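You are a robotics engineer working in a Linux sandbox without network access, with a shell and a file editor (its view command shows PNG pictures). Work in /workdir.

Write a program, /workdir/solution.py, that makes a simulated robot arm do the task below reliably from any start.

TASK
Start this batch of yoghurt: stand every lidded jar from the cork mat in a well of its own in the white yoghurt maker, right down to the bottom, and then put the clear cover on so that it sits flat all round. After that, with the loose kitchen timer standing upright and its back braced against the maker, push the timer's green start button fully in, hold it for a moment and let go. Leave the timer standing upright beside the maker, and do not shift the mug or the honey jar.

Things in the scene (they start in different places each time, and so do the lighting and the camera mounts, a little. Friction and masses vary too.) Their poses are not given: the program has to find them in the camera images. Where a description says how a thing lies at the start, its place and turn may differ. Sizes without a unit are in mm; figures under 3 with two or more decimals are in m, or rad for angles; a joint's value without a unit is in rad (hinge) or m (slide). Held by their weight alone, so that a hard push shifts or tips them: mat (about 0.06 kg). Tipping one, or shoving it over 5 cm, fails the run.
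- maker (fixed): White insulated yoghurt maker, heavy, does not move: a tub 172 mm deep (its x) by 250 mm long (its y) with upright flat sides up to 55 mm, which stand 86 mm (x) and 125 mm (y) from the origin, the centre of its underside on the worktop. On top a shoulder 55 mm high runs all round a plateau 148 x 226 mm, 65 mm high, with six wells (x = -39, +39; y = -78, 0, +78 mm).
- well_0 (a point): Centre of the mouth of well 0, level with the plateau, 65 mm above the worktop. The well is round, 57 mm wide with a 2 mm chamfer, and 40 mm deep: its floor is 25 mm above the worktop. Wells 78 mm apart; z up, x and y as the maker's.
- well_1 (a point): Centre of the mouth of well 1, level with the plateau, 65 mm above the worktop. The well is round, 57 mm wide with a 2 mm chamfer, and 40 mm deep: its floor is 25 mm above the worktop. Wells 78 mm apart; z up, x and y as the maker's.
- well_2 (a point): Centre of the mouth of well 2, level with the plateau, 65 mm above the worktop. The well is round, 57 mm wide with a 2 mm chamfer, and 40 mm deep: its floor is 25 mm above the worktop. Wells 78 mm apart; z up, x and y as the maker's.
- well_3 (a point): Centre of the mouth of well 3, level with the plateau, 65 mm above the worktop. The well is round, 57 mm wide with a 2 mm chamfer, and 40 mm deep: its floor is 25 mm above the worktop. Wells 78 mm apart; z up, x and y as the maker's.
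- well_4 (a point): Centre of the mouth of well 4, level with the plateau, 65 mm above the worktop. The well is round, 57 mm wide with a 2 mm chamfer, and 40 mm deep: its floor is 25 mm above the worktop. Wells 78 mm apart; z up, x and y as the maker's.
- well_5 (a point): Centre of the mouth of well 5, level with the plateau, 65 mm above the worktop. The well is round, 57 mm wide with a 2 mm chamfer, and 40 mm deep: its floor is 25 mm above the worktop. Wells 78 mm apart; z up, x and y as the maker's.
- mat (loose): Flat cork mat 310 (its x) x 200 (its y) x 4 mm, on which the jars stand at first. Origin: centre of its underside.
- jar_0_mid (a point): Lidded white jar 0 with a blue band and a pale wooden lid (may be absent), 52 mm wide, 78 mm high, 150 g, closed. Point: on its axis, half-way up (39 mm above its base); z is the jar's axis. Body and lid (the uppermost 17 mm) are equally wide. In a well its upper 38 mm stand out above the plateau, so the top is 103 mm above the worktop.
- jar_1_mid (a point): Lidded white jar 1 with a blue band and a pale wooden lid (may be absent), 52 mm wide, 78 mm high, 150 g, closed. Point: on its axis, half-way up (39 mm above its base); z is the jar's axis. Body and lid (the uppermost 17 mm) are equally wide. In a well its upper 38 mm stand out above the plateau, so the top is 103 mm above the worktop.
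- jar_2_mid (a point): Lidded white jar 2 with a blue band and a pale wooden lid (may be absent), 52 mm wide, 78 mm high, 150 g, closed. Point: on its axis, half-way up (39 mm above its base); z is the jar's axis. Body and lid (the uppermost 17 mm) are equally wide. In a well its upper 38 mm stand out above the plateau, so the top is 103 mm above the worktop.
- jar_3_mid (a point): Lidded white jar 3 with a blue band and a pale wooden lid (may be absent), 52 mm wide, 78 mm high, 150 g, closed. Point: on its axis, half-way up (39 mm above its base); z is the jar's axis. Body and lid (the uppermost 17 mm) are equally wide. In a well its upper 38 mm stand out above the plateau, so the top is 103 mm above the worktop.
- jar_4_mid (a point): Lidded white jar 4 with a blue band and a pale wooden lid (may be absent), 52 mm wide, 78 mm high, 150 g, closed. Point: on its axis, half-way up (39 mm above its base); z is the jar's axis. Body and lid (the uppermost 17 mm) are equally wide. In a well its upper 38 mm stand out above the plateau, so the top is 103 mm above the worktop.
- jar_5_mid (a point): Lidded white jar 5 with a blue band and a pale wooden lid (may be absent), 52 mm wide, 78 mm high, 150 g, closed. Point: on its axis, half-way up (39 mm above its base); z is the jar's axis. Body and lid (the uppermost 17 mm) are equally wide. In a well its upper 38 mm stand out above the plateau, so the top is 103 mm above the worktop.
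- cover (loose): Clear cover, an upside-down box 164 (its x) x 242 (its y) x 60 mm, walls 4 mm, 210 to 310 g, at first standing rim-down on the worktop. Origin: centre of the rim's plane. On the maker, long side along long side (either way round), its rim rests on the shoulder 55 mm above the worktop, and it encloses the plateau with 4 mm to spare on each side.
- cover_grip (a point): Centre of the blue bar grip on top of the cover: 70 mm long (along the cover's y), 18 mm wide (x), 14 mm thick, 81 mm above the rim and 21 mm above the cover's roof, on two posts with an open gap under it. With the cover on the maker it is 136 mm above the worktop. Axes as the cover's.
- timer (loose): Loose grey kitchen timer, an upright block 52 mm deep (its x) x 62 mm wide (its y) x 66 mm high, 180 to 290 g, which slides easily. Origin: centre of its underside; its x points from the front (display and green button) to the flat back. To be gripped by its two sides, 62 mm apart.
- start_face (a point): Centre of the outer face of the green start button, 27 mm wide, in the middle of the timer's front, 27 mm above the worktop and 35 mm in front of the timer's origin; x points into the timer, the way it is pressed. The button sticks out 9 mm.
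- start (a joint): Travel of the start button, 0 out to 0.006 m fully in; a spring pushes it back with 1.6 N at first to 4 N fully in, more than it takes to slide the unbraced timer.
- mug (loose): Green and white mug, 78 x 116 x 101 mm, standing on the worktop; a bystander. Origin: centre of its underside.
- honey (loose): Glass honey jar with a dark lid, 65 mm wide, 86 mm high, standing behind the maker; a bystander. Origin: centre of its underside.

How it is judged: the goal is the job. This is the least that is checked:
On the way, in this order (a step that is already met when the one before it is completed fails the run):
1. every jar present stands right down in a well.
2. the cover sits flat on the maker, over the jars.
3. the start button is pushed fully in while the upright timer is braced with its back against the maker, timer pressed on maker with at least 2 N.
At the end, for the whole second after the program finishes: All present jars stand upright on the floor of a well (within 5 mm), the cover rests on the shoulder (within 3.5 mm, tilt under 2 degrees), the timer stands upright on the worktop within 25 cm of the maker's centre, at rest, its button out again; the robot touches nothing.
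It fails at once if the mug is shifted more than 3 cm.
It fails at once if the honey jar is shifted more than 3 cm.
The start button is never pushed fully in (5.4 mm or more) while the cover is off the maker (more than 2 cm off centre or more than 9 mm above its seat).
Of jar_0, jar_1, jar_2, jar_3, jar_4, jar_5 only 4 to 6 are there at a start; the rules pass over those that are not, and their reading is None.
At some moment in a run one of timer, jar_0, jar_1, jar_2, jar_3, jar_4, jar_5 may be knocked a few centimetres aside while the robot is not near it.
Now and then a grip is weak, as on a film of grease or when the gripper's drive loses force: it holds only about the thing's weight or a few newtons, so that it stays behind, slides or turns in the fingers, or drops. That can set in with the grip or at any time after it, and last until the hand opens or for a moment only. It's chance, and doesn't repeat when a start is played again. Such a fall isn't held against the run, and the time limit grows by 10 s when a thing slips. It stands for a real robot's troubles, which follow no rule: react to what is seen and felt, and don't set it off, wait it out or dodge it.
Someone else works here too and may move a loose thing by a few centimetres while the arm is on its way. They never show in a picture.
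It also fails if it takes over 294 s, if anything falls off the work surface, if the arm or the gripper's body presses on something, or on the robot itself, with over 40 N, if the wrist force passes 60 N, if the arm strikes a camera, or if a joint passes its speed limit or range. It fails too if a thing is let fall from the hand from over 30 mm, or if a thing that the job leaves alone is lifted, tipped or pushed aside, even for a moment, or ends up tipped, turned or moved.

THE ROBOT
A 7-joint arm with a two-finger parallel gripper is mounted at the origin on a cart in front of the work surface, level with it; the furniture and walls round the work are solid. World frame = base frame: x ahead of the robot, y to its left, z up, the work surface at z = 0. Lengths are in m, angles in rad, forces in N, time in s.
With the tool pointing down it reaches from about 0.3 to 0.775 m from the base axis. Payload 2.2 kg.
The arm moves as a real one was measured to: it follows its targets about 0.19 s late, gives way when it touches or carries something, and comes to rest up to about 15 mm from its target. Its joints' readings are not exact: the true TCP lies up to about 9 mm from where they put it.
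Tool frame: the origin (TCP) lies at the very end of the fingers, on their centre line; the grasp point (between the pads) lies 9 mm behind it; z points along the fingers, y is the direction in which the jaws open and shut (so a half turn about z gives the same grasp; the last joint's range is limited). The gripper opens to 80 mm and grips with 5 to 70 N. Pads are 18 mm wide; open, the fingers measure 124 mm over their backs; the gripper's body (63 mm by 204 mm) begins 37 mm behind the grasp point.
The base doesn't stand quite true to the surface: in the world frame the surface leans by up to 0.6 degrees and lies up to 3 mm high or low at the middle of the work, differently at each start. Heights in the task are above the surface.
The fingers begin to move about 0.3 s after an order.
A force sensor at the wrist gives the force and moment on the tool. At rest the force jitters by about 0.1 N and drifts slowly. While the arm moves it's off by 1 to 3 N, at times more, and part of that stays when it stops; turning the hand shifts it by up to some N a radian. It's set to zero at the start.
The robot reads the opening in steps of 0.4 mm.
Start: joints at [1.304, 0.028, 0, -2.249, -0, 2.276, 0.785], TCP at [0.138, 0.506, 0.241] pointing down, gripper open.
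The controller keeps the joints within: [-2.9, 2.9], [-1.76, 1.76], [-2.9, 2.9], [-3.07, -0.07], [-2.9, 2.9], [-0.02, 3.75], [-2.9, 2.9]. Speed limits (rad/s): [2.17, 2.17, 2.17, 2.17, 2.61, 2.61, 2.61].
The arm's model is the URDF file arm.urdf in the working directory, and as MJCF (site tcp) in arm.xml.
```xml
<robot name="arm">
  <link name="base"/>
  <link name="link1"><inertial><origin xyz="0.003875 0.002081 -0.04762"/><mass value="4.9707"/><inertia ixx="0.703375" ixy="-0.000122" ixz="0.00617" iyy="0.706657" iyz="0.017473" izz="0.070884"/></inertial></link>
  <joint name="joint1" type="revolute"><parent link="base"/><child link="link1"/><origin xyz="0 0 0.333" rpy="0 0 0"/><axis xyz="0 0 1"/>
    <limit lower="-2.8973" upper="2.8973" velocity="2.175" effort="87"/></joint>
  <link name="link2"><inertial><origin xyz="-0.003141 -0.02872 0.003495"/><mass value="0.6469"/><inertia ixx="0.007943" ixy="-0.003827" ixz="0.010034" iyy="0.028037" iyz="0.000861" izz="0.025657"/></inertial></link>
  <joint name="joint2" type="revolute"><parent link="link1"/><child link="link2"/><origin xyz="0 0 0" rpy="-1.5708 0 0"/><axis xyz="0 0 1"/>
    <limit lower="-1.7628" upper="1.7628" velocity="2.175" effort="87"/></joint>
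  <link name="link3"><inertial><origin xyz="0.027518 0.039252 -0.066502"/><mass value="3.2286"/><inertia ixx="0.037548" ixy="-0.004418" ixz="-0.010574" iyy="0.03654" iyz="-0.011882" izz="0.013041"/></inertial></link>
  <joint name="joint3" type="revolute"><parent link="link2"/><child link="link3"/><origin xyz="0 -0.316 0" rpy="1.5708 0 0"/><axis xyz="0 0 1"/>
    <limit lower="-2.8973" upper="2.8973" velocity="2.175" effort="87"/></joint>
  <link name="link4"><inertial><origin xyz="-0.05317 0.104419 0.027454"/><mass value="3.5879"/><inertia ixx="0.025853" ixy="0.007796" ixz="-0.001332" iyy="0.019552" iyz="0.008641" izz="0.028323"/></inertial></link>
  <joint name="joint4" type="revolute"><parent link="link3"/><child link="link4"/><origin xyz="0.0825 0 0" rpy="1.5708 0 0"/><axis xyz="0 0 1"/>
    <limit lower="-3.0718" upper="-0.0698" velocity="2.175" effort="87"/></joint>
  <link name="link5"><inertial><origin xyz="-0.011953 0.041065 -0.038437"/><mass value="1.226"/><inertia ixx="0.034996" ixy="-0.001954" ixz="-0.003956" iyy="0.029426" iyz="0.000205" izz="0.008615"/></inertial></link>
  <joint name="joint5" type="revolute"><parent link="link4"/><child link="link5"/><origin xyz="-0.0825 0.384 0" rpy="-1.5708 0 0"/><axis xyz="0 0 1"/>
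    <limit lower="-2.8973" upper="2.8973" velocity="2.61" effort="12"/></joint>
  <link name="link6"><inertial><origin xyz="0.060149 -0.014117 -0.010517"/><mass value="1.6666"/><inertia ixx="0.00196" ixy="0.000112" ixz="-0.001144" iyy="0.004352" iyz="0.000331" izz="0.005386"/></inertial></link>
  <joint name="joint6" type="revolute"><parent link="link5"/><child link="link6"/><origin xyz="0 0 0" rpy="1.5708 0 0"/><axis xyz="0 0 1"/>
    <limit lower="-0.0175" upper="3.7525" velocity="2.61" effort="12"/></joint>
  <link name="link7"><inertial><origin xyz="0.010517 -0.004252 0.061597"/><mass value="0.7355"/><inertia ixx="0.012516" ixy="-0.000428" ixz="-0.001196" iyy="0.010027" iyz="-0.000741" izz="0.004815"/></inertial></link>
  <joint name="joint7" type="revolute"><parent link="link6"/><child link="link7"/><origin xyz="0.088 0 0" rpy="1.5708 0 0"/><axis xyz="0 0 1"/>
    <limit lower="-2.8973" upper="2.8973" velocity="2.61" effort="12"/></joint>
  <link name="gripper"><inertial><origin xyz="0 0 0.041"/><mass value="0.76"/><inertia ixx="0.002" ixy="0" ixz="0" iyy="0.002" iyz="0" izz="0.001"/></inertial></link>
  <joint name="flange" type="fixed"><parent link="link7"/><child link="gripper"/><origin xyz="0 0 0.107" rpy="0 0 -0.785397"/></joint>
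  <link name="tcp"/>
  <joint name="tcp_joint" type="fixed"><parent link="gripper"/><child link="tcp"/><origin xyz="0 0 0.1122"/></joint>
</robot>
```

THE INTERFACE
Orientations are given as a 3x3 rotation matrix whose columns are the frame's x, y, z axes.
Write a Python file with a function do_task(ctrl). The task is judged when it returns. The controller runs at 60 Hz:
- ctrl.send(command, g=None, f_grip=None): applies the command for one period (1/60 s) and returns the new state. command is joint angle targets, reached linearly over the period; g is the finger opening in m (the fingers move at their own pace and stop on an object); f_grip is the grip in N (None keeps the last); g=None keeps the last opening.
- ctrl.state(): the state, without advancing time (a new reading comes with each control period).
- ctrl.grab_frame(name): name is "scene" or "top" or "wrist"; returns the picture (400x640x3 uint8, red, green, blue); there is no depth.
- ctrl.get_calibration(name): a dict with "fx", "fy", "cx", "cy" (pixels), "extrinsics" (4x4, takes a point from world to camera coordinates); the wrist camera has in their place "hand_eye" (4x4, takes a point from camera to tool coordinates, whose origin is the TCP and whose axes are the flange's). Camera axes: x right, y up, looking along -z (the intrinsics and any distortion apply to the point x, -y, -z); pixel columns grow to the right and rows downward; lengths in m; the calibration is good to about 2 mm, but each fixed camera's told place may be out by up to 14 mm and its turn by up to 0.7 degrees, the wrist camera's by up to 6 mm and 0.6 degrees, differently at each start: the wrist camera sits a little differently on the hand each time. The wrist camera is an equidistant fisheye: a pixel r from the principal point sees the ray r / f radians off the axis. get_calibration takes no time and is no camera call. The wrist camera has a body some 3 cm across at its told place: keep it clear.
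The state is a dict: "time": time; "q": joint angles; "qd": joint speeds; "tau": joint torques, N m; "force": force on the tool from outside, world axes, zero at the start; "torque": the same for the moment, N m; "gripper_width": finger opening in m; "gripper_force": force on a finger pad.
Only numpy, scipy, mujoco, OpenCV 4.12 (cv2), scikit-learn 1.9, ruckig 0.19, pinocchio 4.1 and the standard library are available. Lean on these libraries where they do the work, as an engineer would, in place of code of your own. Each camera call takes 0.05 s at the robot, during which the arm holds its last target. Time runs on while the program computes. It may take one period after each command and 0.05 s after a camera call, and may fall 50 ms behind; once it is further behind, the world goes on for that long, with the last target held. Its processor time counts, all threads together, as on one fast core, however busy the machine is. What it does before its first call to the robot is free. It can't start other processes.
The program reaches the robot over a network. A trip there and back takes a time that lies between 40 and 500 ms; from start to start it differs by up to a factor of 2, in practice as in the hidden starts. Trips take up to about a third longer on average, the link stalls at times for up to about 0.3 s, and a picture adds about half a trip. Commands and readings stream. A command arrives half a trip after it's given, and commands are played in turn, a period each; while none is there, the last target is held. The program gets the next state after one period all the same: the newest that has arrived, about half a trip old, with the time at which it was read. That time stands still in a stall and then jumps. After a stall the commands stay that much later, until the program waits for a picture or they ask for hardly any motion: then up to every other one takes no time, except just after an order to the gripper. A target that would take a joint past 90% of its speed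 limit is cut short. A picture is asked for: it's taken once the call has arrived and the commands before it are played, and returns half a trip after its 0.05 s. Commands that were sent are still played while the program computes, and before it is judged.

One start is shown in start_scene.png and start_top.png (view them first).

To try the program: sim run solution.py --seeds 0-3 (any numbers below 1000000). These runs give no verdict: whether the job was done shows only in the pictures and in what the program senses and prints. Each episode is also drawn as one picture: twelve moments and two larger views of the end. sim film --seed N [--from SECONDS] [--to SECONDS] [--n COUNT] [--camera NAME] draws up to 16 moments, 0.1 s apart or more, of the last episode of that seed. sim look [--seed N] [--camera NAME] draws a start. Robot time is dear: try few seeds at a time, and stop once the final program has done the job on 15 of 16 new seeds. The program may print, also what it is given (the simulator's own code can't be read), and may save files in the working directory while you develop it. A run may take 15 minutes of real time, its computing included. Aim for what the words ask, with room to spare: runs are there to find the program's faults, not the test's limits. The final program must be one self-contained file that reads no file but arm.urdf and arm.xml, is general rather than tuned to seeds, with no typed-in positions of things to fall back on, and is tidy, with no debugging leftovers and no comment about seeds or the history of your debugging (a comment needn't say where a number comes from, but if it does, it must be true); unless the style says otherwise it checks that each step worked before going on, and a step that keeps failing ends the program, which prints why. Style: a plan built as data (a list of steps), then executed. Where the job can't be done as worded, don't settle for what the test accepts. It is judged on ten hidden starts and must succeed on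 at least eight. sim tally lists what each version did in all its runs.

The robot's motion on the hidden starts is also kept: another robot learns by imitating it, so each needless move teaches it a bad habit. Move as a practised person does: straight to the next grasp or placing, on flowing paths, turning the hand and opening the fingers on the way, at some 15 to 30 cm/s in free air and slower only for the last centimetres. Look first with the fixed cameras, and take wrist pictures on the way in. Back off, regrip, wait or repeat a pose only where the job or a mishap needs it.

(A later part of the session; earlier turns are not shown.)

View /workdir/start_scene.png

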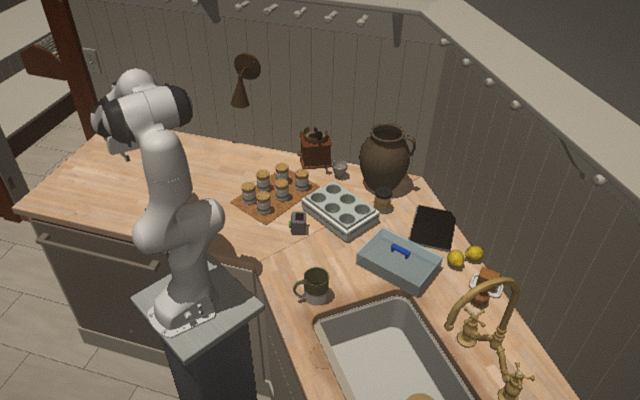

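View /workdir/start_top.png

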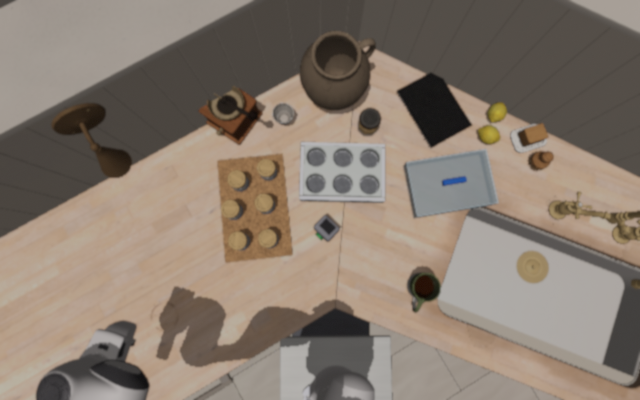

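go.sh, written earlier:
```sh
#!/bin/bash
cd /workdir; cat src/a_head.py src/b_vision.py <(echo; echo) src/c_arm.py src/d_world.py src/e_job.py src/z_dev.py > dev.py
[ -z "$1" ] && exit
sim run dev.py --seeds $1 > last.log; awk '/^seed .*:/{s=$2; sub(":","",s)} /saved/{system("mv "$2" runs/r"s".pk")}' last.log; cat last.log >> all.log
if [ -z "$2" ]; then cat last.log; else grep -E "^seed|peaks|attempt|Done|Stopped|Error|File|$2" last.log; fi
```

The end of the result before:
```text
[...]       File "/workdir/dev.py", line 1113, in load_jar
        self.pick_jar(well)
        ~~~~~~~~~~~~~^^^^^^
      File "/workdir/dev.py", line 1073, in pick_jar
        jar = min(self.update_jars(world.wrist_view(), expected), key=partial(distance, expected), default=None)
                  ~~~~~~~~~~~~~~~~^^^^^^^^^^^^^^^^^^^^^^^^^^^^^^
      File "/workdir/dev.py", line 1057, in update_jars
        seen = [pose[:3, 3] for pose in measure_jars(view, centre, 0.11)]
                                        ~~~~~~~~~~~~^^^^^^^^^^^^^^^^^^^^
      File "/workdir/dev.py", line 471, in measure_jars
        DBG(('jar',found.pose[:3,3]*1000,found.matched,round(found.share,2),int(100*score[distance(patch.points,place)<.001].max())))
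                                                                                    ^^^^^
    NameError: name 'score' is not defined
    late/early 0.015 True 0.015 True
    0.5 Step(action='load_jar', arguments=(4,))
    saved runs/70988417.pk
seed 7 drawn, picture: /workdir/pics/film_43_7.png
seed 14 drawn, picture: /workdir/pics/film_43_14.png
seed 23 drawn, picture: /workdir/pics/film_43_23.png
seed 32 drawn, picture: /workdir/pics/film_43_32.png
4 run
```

```bash
cd /workdir && cat go.sh ed.py && wc -l src/* && cat src/a_head.py src/b_vision.py
```

```bash
cd /workdir && cat src/c_arm.py src/d_world.py
```

```bash
cd /workdir && cat src/e_job.py src/z_dev.py
```

```text
#!/bin/bash
cd /workdir; cat src/a_head.py src/b_vision.py <(echo; echo) src/c_arm.py src/d_world.py src/e_job.py src/z_dev.py > dev.py
[ -z "$1" ] && exit
sim run dev.py --seeds $1 > last.log; awk '/^seed .*:/{s=$2; sub(":","",s)} /saved/{system("mv "$2" runs/r"s".pk")}' last.log; cat last.log >> all.log
if [ -z "$2" ]; then cat last.log; else grep -E "^seed|peaks|attempt|Done|Stopped|Error|File|$2" last.log; fi
def rep(f,*pairs):
    s=open('src/'+f).read()
    for a,b in zip(pairs[::2],pairs[1::2]):
        assert s.count(a)==1,(s.count(a),a)
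        s=s.replace(a,b)
    open('src/'+f,'w').write(s)
def between(f,a,b,new):
    s=open('src/'+f).read();i=s.index(a);j=s.index(b,i) if b else len(s)
    open('src/'+f,'w').write(s[:i]+new+s[j:])
  107 src/a_head.py
  398 src/b_vision.py
  192 src/c_arm.py
  188 src/d_world.py
  524 src/e_job.py
   24 src/z_dev.py
 1433 total
"""Load the yoghurt maker, put its cover on and start the kitchen timer.

The fixed cameras give the layout, from which a plan (a list of steps) is built.
Each step measures its target with the wrist camera on the way in, acts under a
force guard and checks the outcome; a step that keeps failing ends the program.
Lengths are in m, angles in rad, forces in N.
"""
from collections import deque, namedtuple
from functools import partial
from itertools import product

import cv2
import mujoco
import numpy as np
from scipy.optimize import linear_sum_assignment
from scipy.spatial.transform import Rotation

cv2.setNumThreads(1)

MM = 1e-3
DEG = np.pi / 180
UP = np.array([0.0, 0.0, 1.0])

# Things, each in its own frame.
MAKER_SIZE = np.array([172, 250, 55]) * MM
PLATEAU, WELL_FLOOR, WELL_RADIUS, CHAMFER = 65 * MM, 25 * MM, 28.5 * MM, 2 * MM
WELLS = np.array([(x, y, 0) for x in (-39, 39) for y in (-78, 0, 78)]) * MM
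MAT_SIZE = np.array([310, 200, 4]) * MM
MUG_RADIUS, MUG_HEIGHT, MUG_REACH = 39 * MM, 101 * MM, 77 * MM
JAR_RADIUS, JAR_HEIGHT, JAR_WEIGHT = 26 * MM, 78 * MM, 1.5
LID_EDGE, BAND_TOP, BAND_BOTTOM = 65.3 * MM, 25.5 * MM, 19.5 * MM  # heights of the colour edges
COVER_SIZE, COVER_WEIGHT = np.array([164, 242, 60]) * MM, 2.5
BAR_SIZE, BAR_HEIGHT, POST_REACH = np.array([18, 70, 14]) * MM, 81 * MM, 31 * MM
TIMER_SIZE, TIMER_WEIGHT = np.array([52, 62, 66]) * MM, 2.3
PANEL_SIZE, PANEL_OFFSET = np.array([30, 40]) * MM, 4 * MM
BUTTON, BUTTON_TRAVEL = np.array([-35, 0, 27]) * MM, 6 * MM

REACH = 0.775
WORKSPACE = np.array([0.6, 0, 0]), 0.5  # centre and half-width of the square searched before the robot


class Setback(Exception):
    """A step did not work; it may be tried again."""


# ---------------------------------------------------------------- geometry

def frame(origin, rotation):
    pose = np.eye(4)
    pose[:3, :3], pose[:3, 3] = rotation, origin
    return pose


def upright(origin, yaw=0.0):
    c, s = np.cos(yaw), np.sin(yaw)
    return frame(origin, [[c, -s, 0], [s, c, 0], [0, 0, 1]])


def apply(pose, points):
    return np.asarray(points) @ pose[:3, :3].T + pose[:3, 3]


def heading(pose):
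    return np.arctan2(pose[1, 0], pose[0, 0])


def wrap(angle, period=2 * np.pi):
    return (angle + period / 2) % period - period / 2


def nudged(pose, twist):
    """The pose shifted, and turned about its own origin, in world axes."""
    return frame(pose[:3, 3] + twist[:3], Rotation.from_rotvec(twist[3:]).as_matrix() @ pose[:3, :3])


def twist_between(start, end):
    turn = cv2.Rodrigues(end[:3, :3] @ start[:3, :3].T)[0].ravel()
    return np.concatenate([end[:3, 3] - start[:3, 3], turn])


def distance(points, place):
    """Distance in plan."""
    return np.linalg.norm(np.subtract(points, place)[..., :2], axis=-1)


def within(pose, size, points, margin=0.0):
    """Whether points lie over a thing's rectangular footprint."""
    return (np.abs(apply(np.linalg.inv(pose), points)[..., :2]) < size[:2] / 2 + margin).all(-1)


def lattice(xs, ys, zs):
    return np.stack(np.meshgrid(xs, ys, zs, indexing="ij"), -1).reshape(-1, 3).astype(float)


def span(half, step):
    count = int(round(half / step))
    return np.arange(-count, count + 1) * step


def circle(radius, height, angles):
    return np.stack([radius * np.cos(angles), radius * np.sin(angles), np.full_like(angles, height)], -1)


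def around(count):
    return np.arange(count) * 2 * np.pi / count


# ---------------------------------------------------------------- pictures

class View:
    """A picture and its camera. Brightness and colour are logarithmic, so that shadows leave the colour alone."""

    def __init__(self, image, calibration, camera_pose):
        self.focal = np.array([calibration["fx"], calibration["fy"]])
        self.centre = np.array([calibration["cx"], calibration["cy"]])
        self.fisheye = "hand_eye" in calibration
        self.aim(camera_pose)
        red, green, blue = cv2.split(cv2.log(cv2.GaussianBlur(image.astype(np.float32), (0, 0), 0.8) + 12))
        self.light, self.warm, self.green = (red + green + blue) / 3, red - blue, green - cv2.max(red, blue)
        self.tone = cv2.merge([self.light, self.warm])
        self.clear = np.pad(np.ones(np.subtract(image.shape[:2], 8), np.uint8), 4)

    def aim(self, camera_pose):
        self.axes, self.eye = camera_pose[:3, :3] * [1, -1, -1], camera_pose[:3, 3].copy()

    def project(self, points):
        local = (points - self.eye) @ self.axes
        if self.fisheye:
            radius = np.hypot(local[..., 0], local[..., 1]) + 1e-12
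            scale = np.arctan2(radius, local[..., 2]) / radius
        else:
            scale = 1 / local[..., 2]
        return local[..., :2] * scale[..., None] * self.focal + self.centre

    def hide(self, points):
        """Mark what lies behind a convex body as unseen."""
        cv2.fillConvexPoly(self.clear, cv2.convexHull(self.project(points).astype(np.int32)), 0)

    def read(self, channel, points):
        return sample(channel, self.project(points))


def sample(channel, pixels):
    """The channel's values at an array (rows, columns, 2) of pixels."""
    return cv2.remap(channel, pixels.astype(np.float32), None, cv2.INTER_LINEAR, borderMode=cv2.BORDER_REPLICATE)


class Patch:
    """A square of a level plane, on which pictures are rectified."""

    def __init__(self, centre, half, height, step):
        offsets = span(half, step)
        self.step = step
        self.points = lattice(centre[0] + offsets, centre[1] + offsets, [height]).reshape(len(offsets), -1, 3)

    def shifted(self, image, offset):
        """For every cell, the image's value at the given offset from it."""
        matrix = np.array([[1, 0, -round(offset[1] / self.step)], [0, 1, -round(offset[0] / self.step)]], float)
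        return cv2.warpAffine(image, matrix, image.shape[::-1], flags=cv2.INTER_NEAREST,
                              borderMode=cv2.BORDER_REPLICATE)

    def peak(self, score):
        """The highest score, and the place on the worktop under it."""
        cell = np.unravel_index(score.argmax(), score.shape)
        return score[cell], self.points[cell] * [1, 1, 0]

    def peaks(self, score, floor, apart, most):
        """The places of the highest peaks above the floor."""
        places = []
        while len(places) < most and score.max() > floor:
            places.append(self.peak(score)[1])
            score = np.where(distance(self.points, places[-1]) < apart, -np.inf, score)
        return places


# An outline has a row for each edge point: its place, its tangent, and how brightness and warmth
# change towards the tangent's left. It is made for an eye given in the thing's own frame.
ANY, LIGHTER, DARKER, WARMER, COOLER = (0, 0), (1, 0), (-1, 0), (0, 1), (0, -1)


def line(start, end, change=ANY, spacing=4 * MM):
    along = np.subtract(end, start)
    count = max(2, int(np.linalg.norm(along) / spacing))
    points = start + along * ((np.arange(count) + 0.5) / count)[:, None]
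    return np.hstack([points, np.tile(np.r_[along / np.linalg.norm(along), change], (count, 1))])


def arc(radius, height, angles, change=ANY):
    return np.hstack([circle(radius, height, angles), circle(1, 0, angles + np.pi / 2),
                      np.tile(change, (len(angles), 1))])


def rectangle(size, height, change, spacing, ahead=0.0):
    corners = [np.r_[size[:2] / 2 * way + (ahead, 0), height] for way in ((1, 1), (-1, 1), (-1, -1), (1, -1), (1, 1))]
    return np.vstack([line(start, end, change, spacing) for start, end in zip(corners, corners[1:])])


def box_silhouette(eye, size, centre_height, rounding, spacing, change=ANY):
    """The edges of a box with rounded edges that stand out against the background; change is towards the box."""
    half, centre, edges = size / 2 - rounding, centre_height * UP, []
    for axis, first, second in product(range(3), (-1, 1), (-1, 1)):
        along, u, v = np.roll(np.eye(3), -axis, 0)
        middle = centre + (first * u + second * v) * half
        outward = np.cross(along, eye - middle)
        way = np.sign(outward @ u * first)
        outward *= way / np.linalg.norm(outward)
        if outward @ v * second > 0:
            middle = middle + rounding * outward
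            edges.append(line(middle - way * along * half, middle + way * along * half, change, spacing))
    return np.vstack(edges)


def pad_outline(_eye):
    """The black pads of the fully open fingers, in the tool frame."""
    corners = np.array([(7.7, 50, -2.0), (7.7, 41, -2.0), (7.1, 40, -1.8), (4.0, 40, -0.4), (1.6, 40, -3.3),
                        (-2.4, 40, -0.6), (-6.8, 40, -1.7), (-9.1, 40, -5.4), (-6.0, 40, -11.7), (-8.9, 40, -11.7),
                        (-9.1, 40, -17.5), (-9.1, 47, -17.5)]) * MM
    return np.vstack([line(start, end, LIGHTER, MM) for pad in (corners[::-1], corners * [1, -1, 1])
                      for start, end in zip(pad, pad[1:])])


def maker_outline(eye):
    rim = np.vstack([arc(WELL_RADIUS + CHAMFER - 0.3 * MM, PLATEAU, around(36)),
                     arc(WELL_RADIUS - 0.3 * MM, PLATEAU - CHAMFER, around(36))])
    return np.vstack([rim + np.r_[well, np.zeros(5)] for well in WELLS])


def jar_outline(eye):
    facing = np.arctan2(eye[1], eye[0])
    seen = np.arccos(min(0.9, JAR_RADIUS / np.hypot(eye[0], eye[1])))
    front = facing + np.linspace(-0.85, 0.85, 24) * seen
    sides = [line(*(circle(JAR_RADIUS, z, np.array(facing + way * seen)) for z in (6 * MM, 47 * MM)))
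             for way in (-1, 1)]
    return np.vstack([arc(25.5 * MM, LID_EDGE, front, WARMER), arc(25.7 * MM, BAND_TOP, front, WARMER),
                      arc(25.7 * MM, BAND_BOTTOM, front, COOLER), arc(25.4 * MM, 4.6 * MM, front[4:-4]), *sides,
                      arc(25.5 * MM, 76.1 * MM, facing + np.linspace(1.3, 5.0, 24))])


def cover_outline(eye):
    bar = box_silhouette(eye, BAR_SIZE, BAR_HEIGHT, 5 * MM, 2 * MM, COOLER)
    if abs(eye[1]) > 0.7 * BAR_SIZE[1]:  # the foot of the nearer post shows beyond the bar's end
        end = np.sign(eye[1])
        foot = line(*[(x * end, end * POST_REACH, COVER_SIZE[2]) for x in (5 * MM, -5 * MM)], COOLER, 1.5 * MM)
        bar = np.vstack([bar[bar[:, 1] * end < BAR_SIZE[1] / 2 - 5 * MM], foot])
    return np.vstack([bar, box_silhouette(eye, COVER_SIZE, COVER_SIZE[2] / 2, MM, 6 * MM)])


def timer_outline(eye):
    return np.vstack([rectangle(PANEL_SIZE, TIMER_SIZE[2], DARKER, 2.5 * MM, PANEL_OFFSET),
                      box_silhouette(eye, TIMER_SIZE, TIMER_SIZE[2] / 2, 6 * MM, 2.5 * MM)])


def mat_outline(_eye):
    return rectangle(MAT_SIZE, MAT_SIZE[2], WARMER, 10 * MM)


def lay_over(view, outline, pose):
    """An outline's points in the world and in the picture, its normals there, and its expected changes."""
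    edges = outline(apply(np.linalg.inv(pose), view.eye))
    points = apply(pose, edges[:, :3])
    pixels = view.project(points)
    tangents = view.project(points + 1e-4 * edges[:, 3:6] @ pose[:3, :3].T) - pixels
    normals = tangents[:, ::-1] * [1, -1] / np.linalg.norm(tangents, axis=1, keepdims=True)
    return points, pixels, normals, edges[:, 6:]


def edge_strength(steps, changes):
    """How well steps in tone, an array (points, samples, 2), agree with the expected changes."""
    signed = steps[..., 0] * changes[:, :1] + steps[..., 1] * changes[:, 1:]
    return np.where(changes.any(1)[:, None], signed, np.hypot(steps[..., 0], steps[..., 1]))


def seek(view, outline, poses, shifts, slack=2.0):
    """The best score and pose of the outline among the poses, each tried at every shift."""
    found = []
    for pose in poses:
        points, _, normals, changes = (part[::2] for part in lay_over(view, outline, pose))
        pixels, across = view.project(points[:, None] + shifts), slack * normals[:, None]
        steps = sample(view.tone, pixels + across) - sample(view.tone, pixels - across)
        score = (np.clip(edge_strength(steps, changes), -0.3, 0.3) * sample(view.clear, pixels)).mean(0)
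        found.append((score.max(), frame(pose[:3, 3] + shifts[score.argmax()], pose[:3, :3])))
    return max(found, key=lambda item: item[0])


Fit = namedtuple("Fit", "pose matched share information")


def fit(view, outline, guess, spread, reaches=(5, 4, 3, 2, 1.5, 1.2)):
    """Pull an outline onto the picture's edges; spread is the guess's standard deviation along a twist."""
    pose, prior = guess, np.diag(1 / np.square(spread))
    for reach in reaches:
        points, pixels, normals, changes = lay_over(view, outline, pose)
        steps = span(int(2.5 * reach) + 2, 1)
        scan = pixels[:, None] + steps[:, None] * normals[:, None]
        profile = sum(sample(view.tone, scan + side * normals[:, None, ::-1] * [1, -1]) for side in (-1.5, 0, 1.5)) / 3
        strength = edge_strength(profile[:, 2:] - profile[:, :-2], changes)
        before, here, after = strength[:, :-2], strength[:, 1:-1], strength[:, 2:]
        appeal = (here >= after) * (here > before) * (here > 0.06) * np.minimum(here, 0.2)
        appeal = appeal * np.exp(-0.5 * (steps[2:-2] / reach) ** 2)
        best = np.arange(len(points)), appeal.argmax(1)
        error = steps[2:-2][best[1]] + 0.5 * (before - after)[best] / np.minimum((before - 2 * here + after)[best], -1e-6)
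        visible = sample(view.clear, pixels[None])[0] > 0
        usable = visible & (appeal[best] > 0)
        slope = np.stack([((view.project(points + 1e-5 * axis) - pixels) * normals).sum(1) / 1e-5
                          for axis in np.eye(3)], 1)
        jacobian = np.hstack([slope, np.cross(points - pose[:3, 3], slope)])
        step, drift = np.zeros(6), twist_between(guess, pose)
        for _ in range(4):
            weight = usable / (1 + ((error - jacobian @ step) / (0.5 * reach)) ** 2)
            information = (jacobian.T * weight) @ jacobian
            step = np.linalg.solve(information + prior, (jacobian.T * weight) @ error - prior @ drift)
        pose = nudged(pose, step)
    matched = int((usable & (np.abs(error - jacobian @ step) < 1.2)).sum())
    return Fit(pose, matched, matched / max(1, visible.sum()), information)


def spread(shift, rise, tilt, turn):
    return np.array([shift * MM, shift * MM, rise * MM, tilt * DEG, tilt * DEG, turn * DEG])


# ---------------------------------------------------------------- finding things

def find_hand_eye(image, calibration):
    """Correct the wrist camera's told place by where the open fingers appear."""
    view = View(image, calibration, calibration["hand_eye"])
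    shifts = lattice(span(9 * MM, MM), span(9 * MM, MM), span(8 * MM, 2 * MM))
    _, guess = seek(view, pad_outline, [np.eye(4)], shifts)
    found = fit(view, pad_outline, guess, spread(3, 3, 0.1, 0.3), (3, 2, 1.5, 1.2))
    if found.share < 0.5:
        raise Setback("the fingers are not seen in the wrist picture")
    return np.linalg.inv(found.pose) @ calibration["hand_eye"]


def find_maker(view, centre, half, yaws):
    """The maker, by its pattern of six round wells; its x axis is taken to point away from the robot."""
    patch = Patch(centre, half, PLATEAU, 3 * MM)
    light = view.read(view.light, patch.points)
    rim = sum(np.clip(patch.shifted(light, 1.22 * point) - patch.shifted(light, 0.78 * point), -0.15, 0.15)
              for point in circle(WELL_RADIUS, 0, around(16))) / 16
    found = [(*patch.peak(sum(patch.shifted(rim, well) for well in apply(upright(0, yaw), WELLS)) / 6), yaw)
             for yaw in yaws]
    score, origin, yaw = max(found, key=lambda item: item[0])
    if score < 0.04:
        raise Setback("the maker is not seen")
    mouths = np.vstack([arc(WELL_RADIUS + MM, PLATEAU - MM, around(16), DARKER) + np.r_[well, np.zeros(5)]
                        for well in WELLS])
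    return fit(view, lambda _eye: mouths, upright(origin, yaw), spread(5, 0.01, 0.01, 3), (1.5, 1.2)).pose


def find_mat(view):
    """The cork mat: a rectangle of its size that is warmer than the worktop."""
    patch = Patch(*WORKSPACE, MAT_SIZE[2], 8 * MM)
    warm = view.read(view.warm, patch.points)
    edges = rectangle(MAT_SIZE, 0, WARMER, 45 * MM)
    points, inward = edges[:, :3], np.cross(UP, edges[:, 3:6]) * 12 * MM
    found = []
    for yaw in around(48)[:24]:
        inside, outside = (apply(upright(0, yaw), points + way * inward) for way in (1, -1))
        steps = [np.clip(patch.shifted(warm, a) - patch.shifted(warm, b), -0.2, 0.2) for a, b in zip(inside, outside)]
        found.append((*patch.peak(np.mean(steps, 0)), yaw))
    score, origin, yaw = max(found, key=lambda item: item[0])
    if score < 0.08:
        raise Setback("the mat is not seen")
    return fit(view, mat_outline, upright(origin, yaw), spread(10, 0.01, 0.01, 5), (3, 2, 1.5)).pose


def jar_tones(view, bases, channel, radius, height, turns=(-0.8, 0, 0.8)):
    """For upright jars at an array of bases: samples at a radius and height, turned from the side facing the camera."""
    towards = view.eye - bases
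    facing = np.arctan2(towards[..., 1], towards[..., 0])
    return np.array([view.read(channel, bases + circle(radius, height, facing + turn)) for turn in turns])


def find_jars_on_mat(view, mat):
    """Jars seen from high above: a lid and a sliver of white body, both cooler than the cork."""
    patch = Patch(mat[:3, 3], 0.19, MAT_SIZE[2], 3 * MM)
    on_mat = within(mat, MAT_SIZE, patch.points, -12 * MM)
    cork = np.percentile(view.read(view.warm, patch.points)[on_mat], 65)
    warmth = partial(jar_tones, view, patch.points, view.warm)
    lid, body, ground = warmth(17 * MM, JAR_HEIGHT, around(6)), warmth(JAR_RADIUS, 38 * MM), warmth(35 * MM, 0)
    score = np.median(np.minimum(ground, cork) - body, 0) + np.minimum(cork - lid.max(0), 0.2) \
        + 0.5 * np.minimum(lid.min(0) - body.max(0), 0.1)
    return [place + MAT_SIZE[2] * UP for place in patch.peaks(np.where(on_mat, score, -1), 0.17, 48 * MM, 6)]


def find_bar(view, centre, half):
    """The cover, by its blue bar; None if there is none."""
    patch = Patch(centre, half, centre[2] + BAR_HEIGHT + 3 * MM, 1.5 * MM if view.fisheye else 3 * MM)
    blue = -view.read(view.warm, patch.points)
    smooth = cv2.GaussianBlur(blue, (0, 0), 5 * MM / patch.step)
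    peak, place = patch.peak(smooth)
    near = distance(patch.points, place) < 75 * MM
    roof = np.median(blue[near])
    labels = cv2.connectedComponents((near & (blue > (peak + roof) / 2)).astype(np.uint8))[1]
    points = patch.points[labels == labels.flat[smooth.argmax()]][:, :2]
    if peak - roof < 0.15 or not 0.5 < len(points) * patch.step ** 2 / (BAR_SIZE[0] * BAR_SIZE[1]) < 2:
        return None
    across = np.linalg.eigh(np.cov(points.T))[1][:, 0]
    return upright(np.r_[points.mean(0), centre[2]], wrap(np.arctan2(across[1], across[0]), np.pi))


def panel_contrast(view, patch):
    """How much each cell looks like the timer's black panel in its grey top."""
    light = view.read(view.light, patch.points)
    inner = lattice((-8, 8), (-13, 0, 13), [0]) * MM
    border = np.array([(x, y, 0) for x in (-19, 19) for y in (-12, 12)]
                      + [(x, y, 0) for y in (-25, 25) for x in (-8, 8)]) * MM
    contrasts = []
    for yaw in around(16)[:8]:
        turned = upright(0, yaw)
        sides = [patch.shifted(light, a) + patch.shifted(light, b) for a, b in apply(turned, border).reshape(4, 2, 3)]
        contrasts.append(np.min(sides, 0) / 2 - np.max([patch.shifted(light, p) for p in apply(turned, inner)], 0))
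    return np.max(contrasts, 0)


def under_panel(place, yaw):
    """The timer's pose, given where the middle of its panel is."""
    return upright(place, yaw) @ upright((-PANEL_OFFSET, 0, 0))


def button_greenness(view, timer):
    """How much greener the button's place is than the same place at the timer's back."""
    button = BUTTON + lattice((MM, 4 * MM), span(8 * MM, 4 * MM), (0, 8 * MM))
    front, back = (view.read(view.green, apply(timer, button * [way, 1, 1])[None]).mean() for way in (1, -1))
    return front - back


def find_timer(top, scene, maker, mug):
    """The timer, somewhere round the maker: a black panel from above, and a green button."""
    patch = Patch(maker[:3, 3], 0.36, TIMER_SIZE[2], 3 * MM)
    allowed = ~within(maker, MAKER_SIZE, patch.points, 15 * MM) & (distance(patch.points, np.zeros(3)) < REACH) \
        & (distance(patch.points, mug[:3, 3]) > MUG_RADIUS + 25 * MM)
    found = []
    for place in patch.peaks(np.where(allowed, panel_contrast(top, patch), -1), 0.1, 60 * MM, 3):
        for yaw in around(24):
            score, pose = seek(top, timer_outline, [under_panel(place, yaw)], np.zeros((1, 3)), 1.5)
            found.append((score + button_greenness(top, pose) + 0.3 * button_greenness(scene, pose), pose))
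    score, pose = max(found, key=lambda item: item[0], default=(0, None))
    if score < 0.2:
        raise Setback("the timer is not seen")
    return pose


def find_mug(view, maker):
    """The mug, a dark disc on the bright worktop before the maker, and the direction of its handle."""
    patch = Patch(*WORKSPACE, MUG_HEIGHT, 4 * MM)
    light = view.read(view.light, patch.points)
    inside = np.max([patch.shifted(light, p) for p in circle(MUG_RADIUS - 12 * MM, 0, around(8))], 0)
    outside = np.mean([patch.shifted(light, p) for p in circle(MUG_RADIUS + 12 * MM, 0, around(12))], 0)
    allowed = (apply(np.linalg.inv(maker), patch.points)[..., 0] < 0) & (distance(patch.points, np.zeros(3)) > 0.25)
    _, place = patch.peak(np.where(allowed, outside - inside, -1))
    tips = [circle(radius, 0.7 * MUG_HEIGHT, around(36)) for radius in np.linspace(MUG_RADIUS + 14 * MM, MUG_REACH - 6 * MM, 4)]
    handle = view.read(view.green - 0.2 * view.light, place + np.array(tips)).min(0)
    return upright(place, around(36)[handle.argmax()])


def measure_jars(view, centre, half):
    """The poses of the upright jars that a wrist picture shows round a place and at its level."""
    patch = Patch(centre, half, centre[2], 3 * MM)
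    tones = partial(jar_tones, view, patch.points)
    lid = np.median(tones(view.warm, 17 * MM, JAR_HEIGHT, around(6)), 0)
    body = tones(view.warm, JAR_RADIUS, 46 * MM, (-0.6, 0, 0.6)).max(0)
    band = np.median(tones(cv2.erode(view.warm, np.ones((7, 7))), JAR_RADIUS, BAND_BOTTOM + 3 * MM), 0)
    in_sight = view.read(view.clear, patch.points + LID_EDGE * UP) * (distance(patch.points, view.eye) > 35 * MM)
    places = patch.peaks(np.minimum(lid - body, body - band) * in_sight, 0.1, 45 * MM, 6)
    shifts = lattice(span(7.5 * MM, 1.5 * MM), span(7.5 * MM, 1.5 * MM), span(6 * MM, 3 * MM))
    jars = []
    for place in places:
        _, guess = seek(view, jar_outline, [upright(place + centre[2] * UP)], shifts)
        found = fit(view, jar_outline, guess, spread(5, 4, 1, 1), (3, 2, 1.5, 1.2))
        DBG(('jar',found.pose[:3,3]*1000,found.matched,round(found.share,2),int(100*score[distance(patch.points,place)<.001].max())))
        if found.matched > 50 and found.share > 0.6:
            jars.append(found.pose)
    return jars


def measure_cover(view, centre, half):
    """The cover's pose from a wrist picture, or None."""
    guess = find_bar(view, centre, half)
    if guess is None:
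        return None
    turned = [guess @ upright(0, turn) for turn in span(4 * DEG, 2 * DEG)]
    _, guess = seek(view, cover_outline, turned, lattice(*[span(6 * MM, 2 * MM)] * 3), 2.5)
    found = fit(view, cover_outline, guess, spread(5, 5, 1.5, 3))
    DBG(('cover',found.pose[:3,3]*1000,Rotation.from_matrix(found.pose[:3,:3]).as_rotvec()/DEG,found.matched,round(found.share,2)))
    return found.pose if found.share > 0.45 else None


def measure_timer(view, centre, half):
    """The upright timer's pose from a wrist picture, or None."""
    patch = Patch(centre, half, centre[2] + TIMER_SIZE[2], 2 * MM)
    unhidden = cv2.erode(view.read(view.clear, patch.points), np.ones((11, 11)))
    place = patch.peak(cv2.blur(panel_contrast(view, patch), (3, 3)) * unhidden)[1] + centre[2] * UP
    panel = rectangle(PANEL_SIZE, TIMER_SIZE[2], DARKER, 2.5 * MM)
    shifts = lattice(span(8 * MM, 2 * MM), span(8 * MM, 2 * MM), span(6 * MM, 6 * MM))
    _, guess = seek(view, lambda _eye: panel, [upright(place, yaw) for yaw in around(60)[:30]], shifts, 3)
    guess = fit(view, lambda _eye: panel, guess, spread(5, 4, 0.1, 6), (3, 2)).pose
    fits = [fit(view, timer_outline, under_panel(guess[:3, 3], heading(guess) + way), spread(5, 4, 1, 6), (3, 2, 1.2))
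            for way in (0, np.pi)]
    found = max(fits, key=lambda item: item.share + button_greenness(view, item.pose))
    DBG(('timer',found.pose[:3,3]*1000,round(heading(found.pose)/DEG,1),[(round(float(f.share),2),round(float(button_greenness(view,f.pose)),2)) for f in fits]))
    return found.pose if found.share > 0.6 else None


def DBG(x): print(*x)
```

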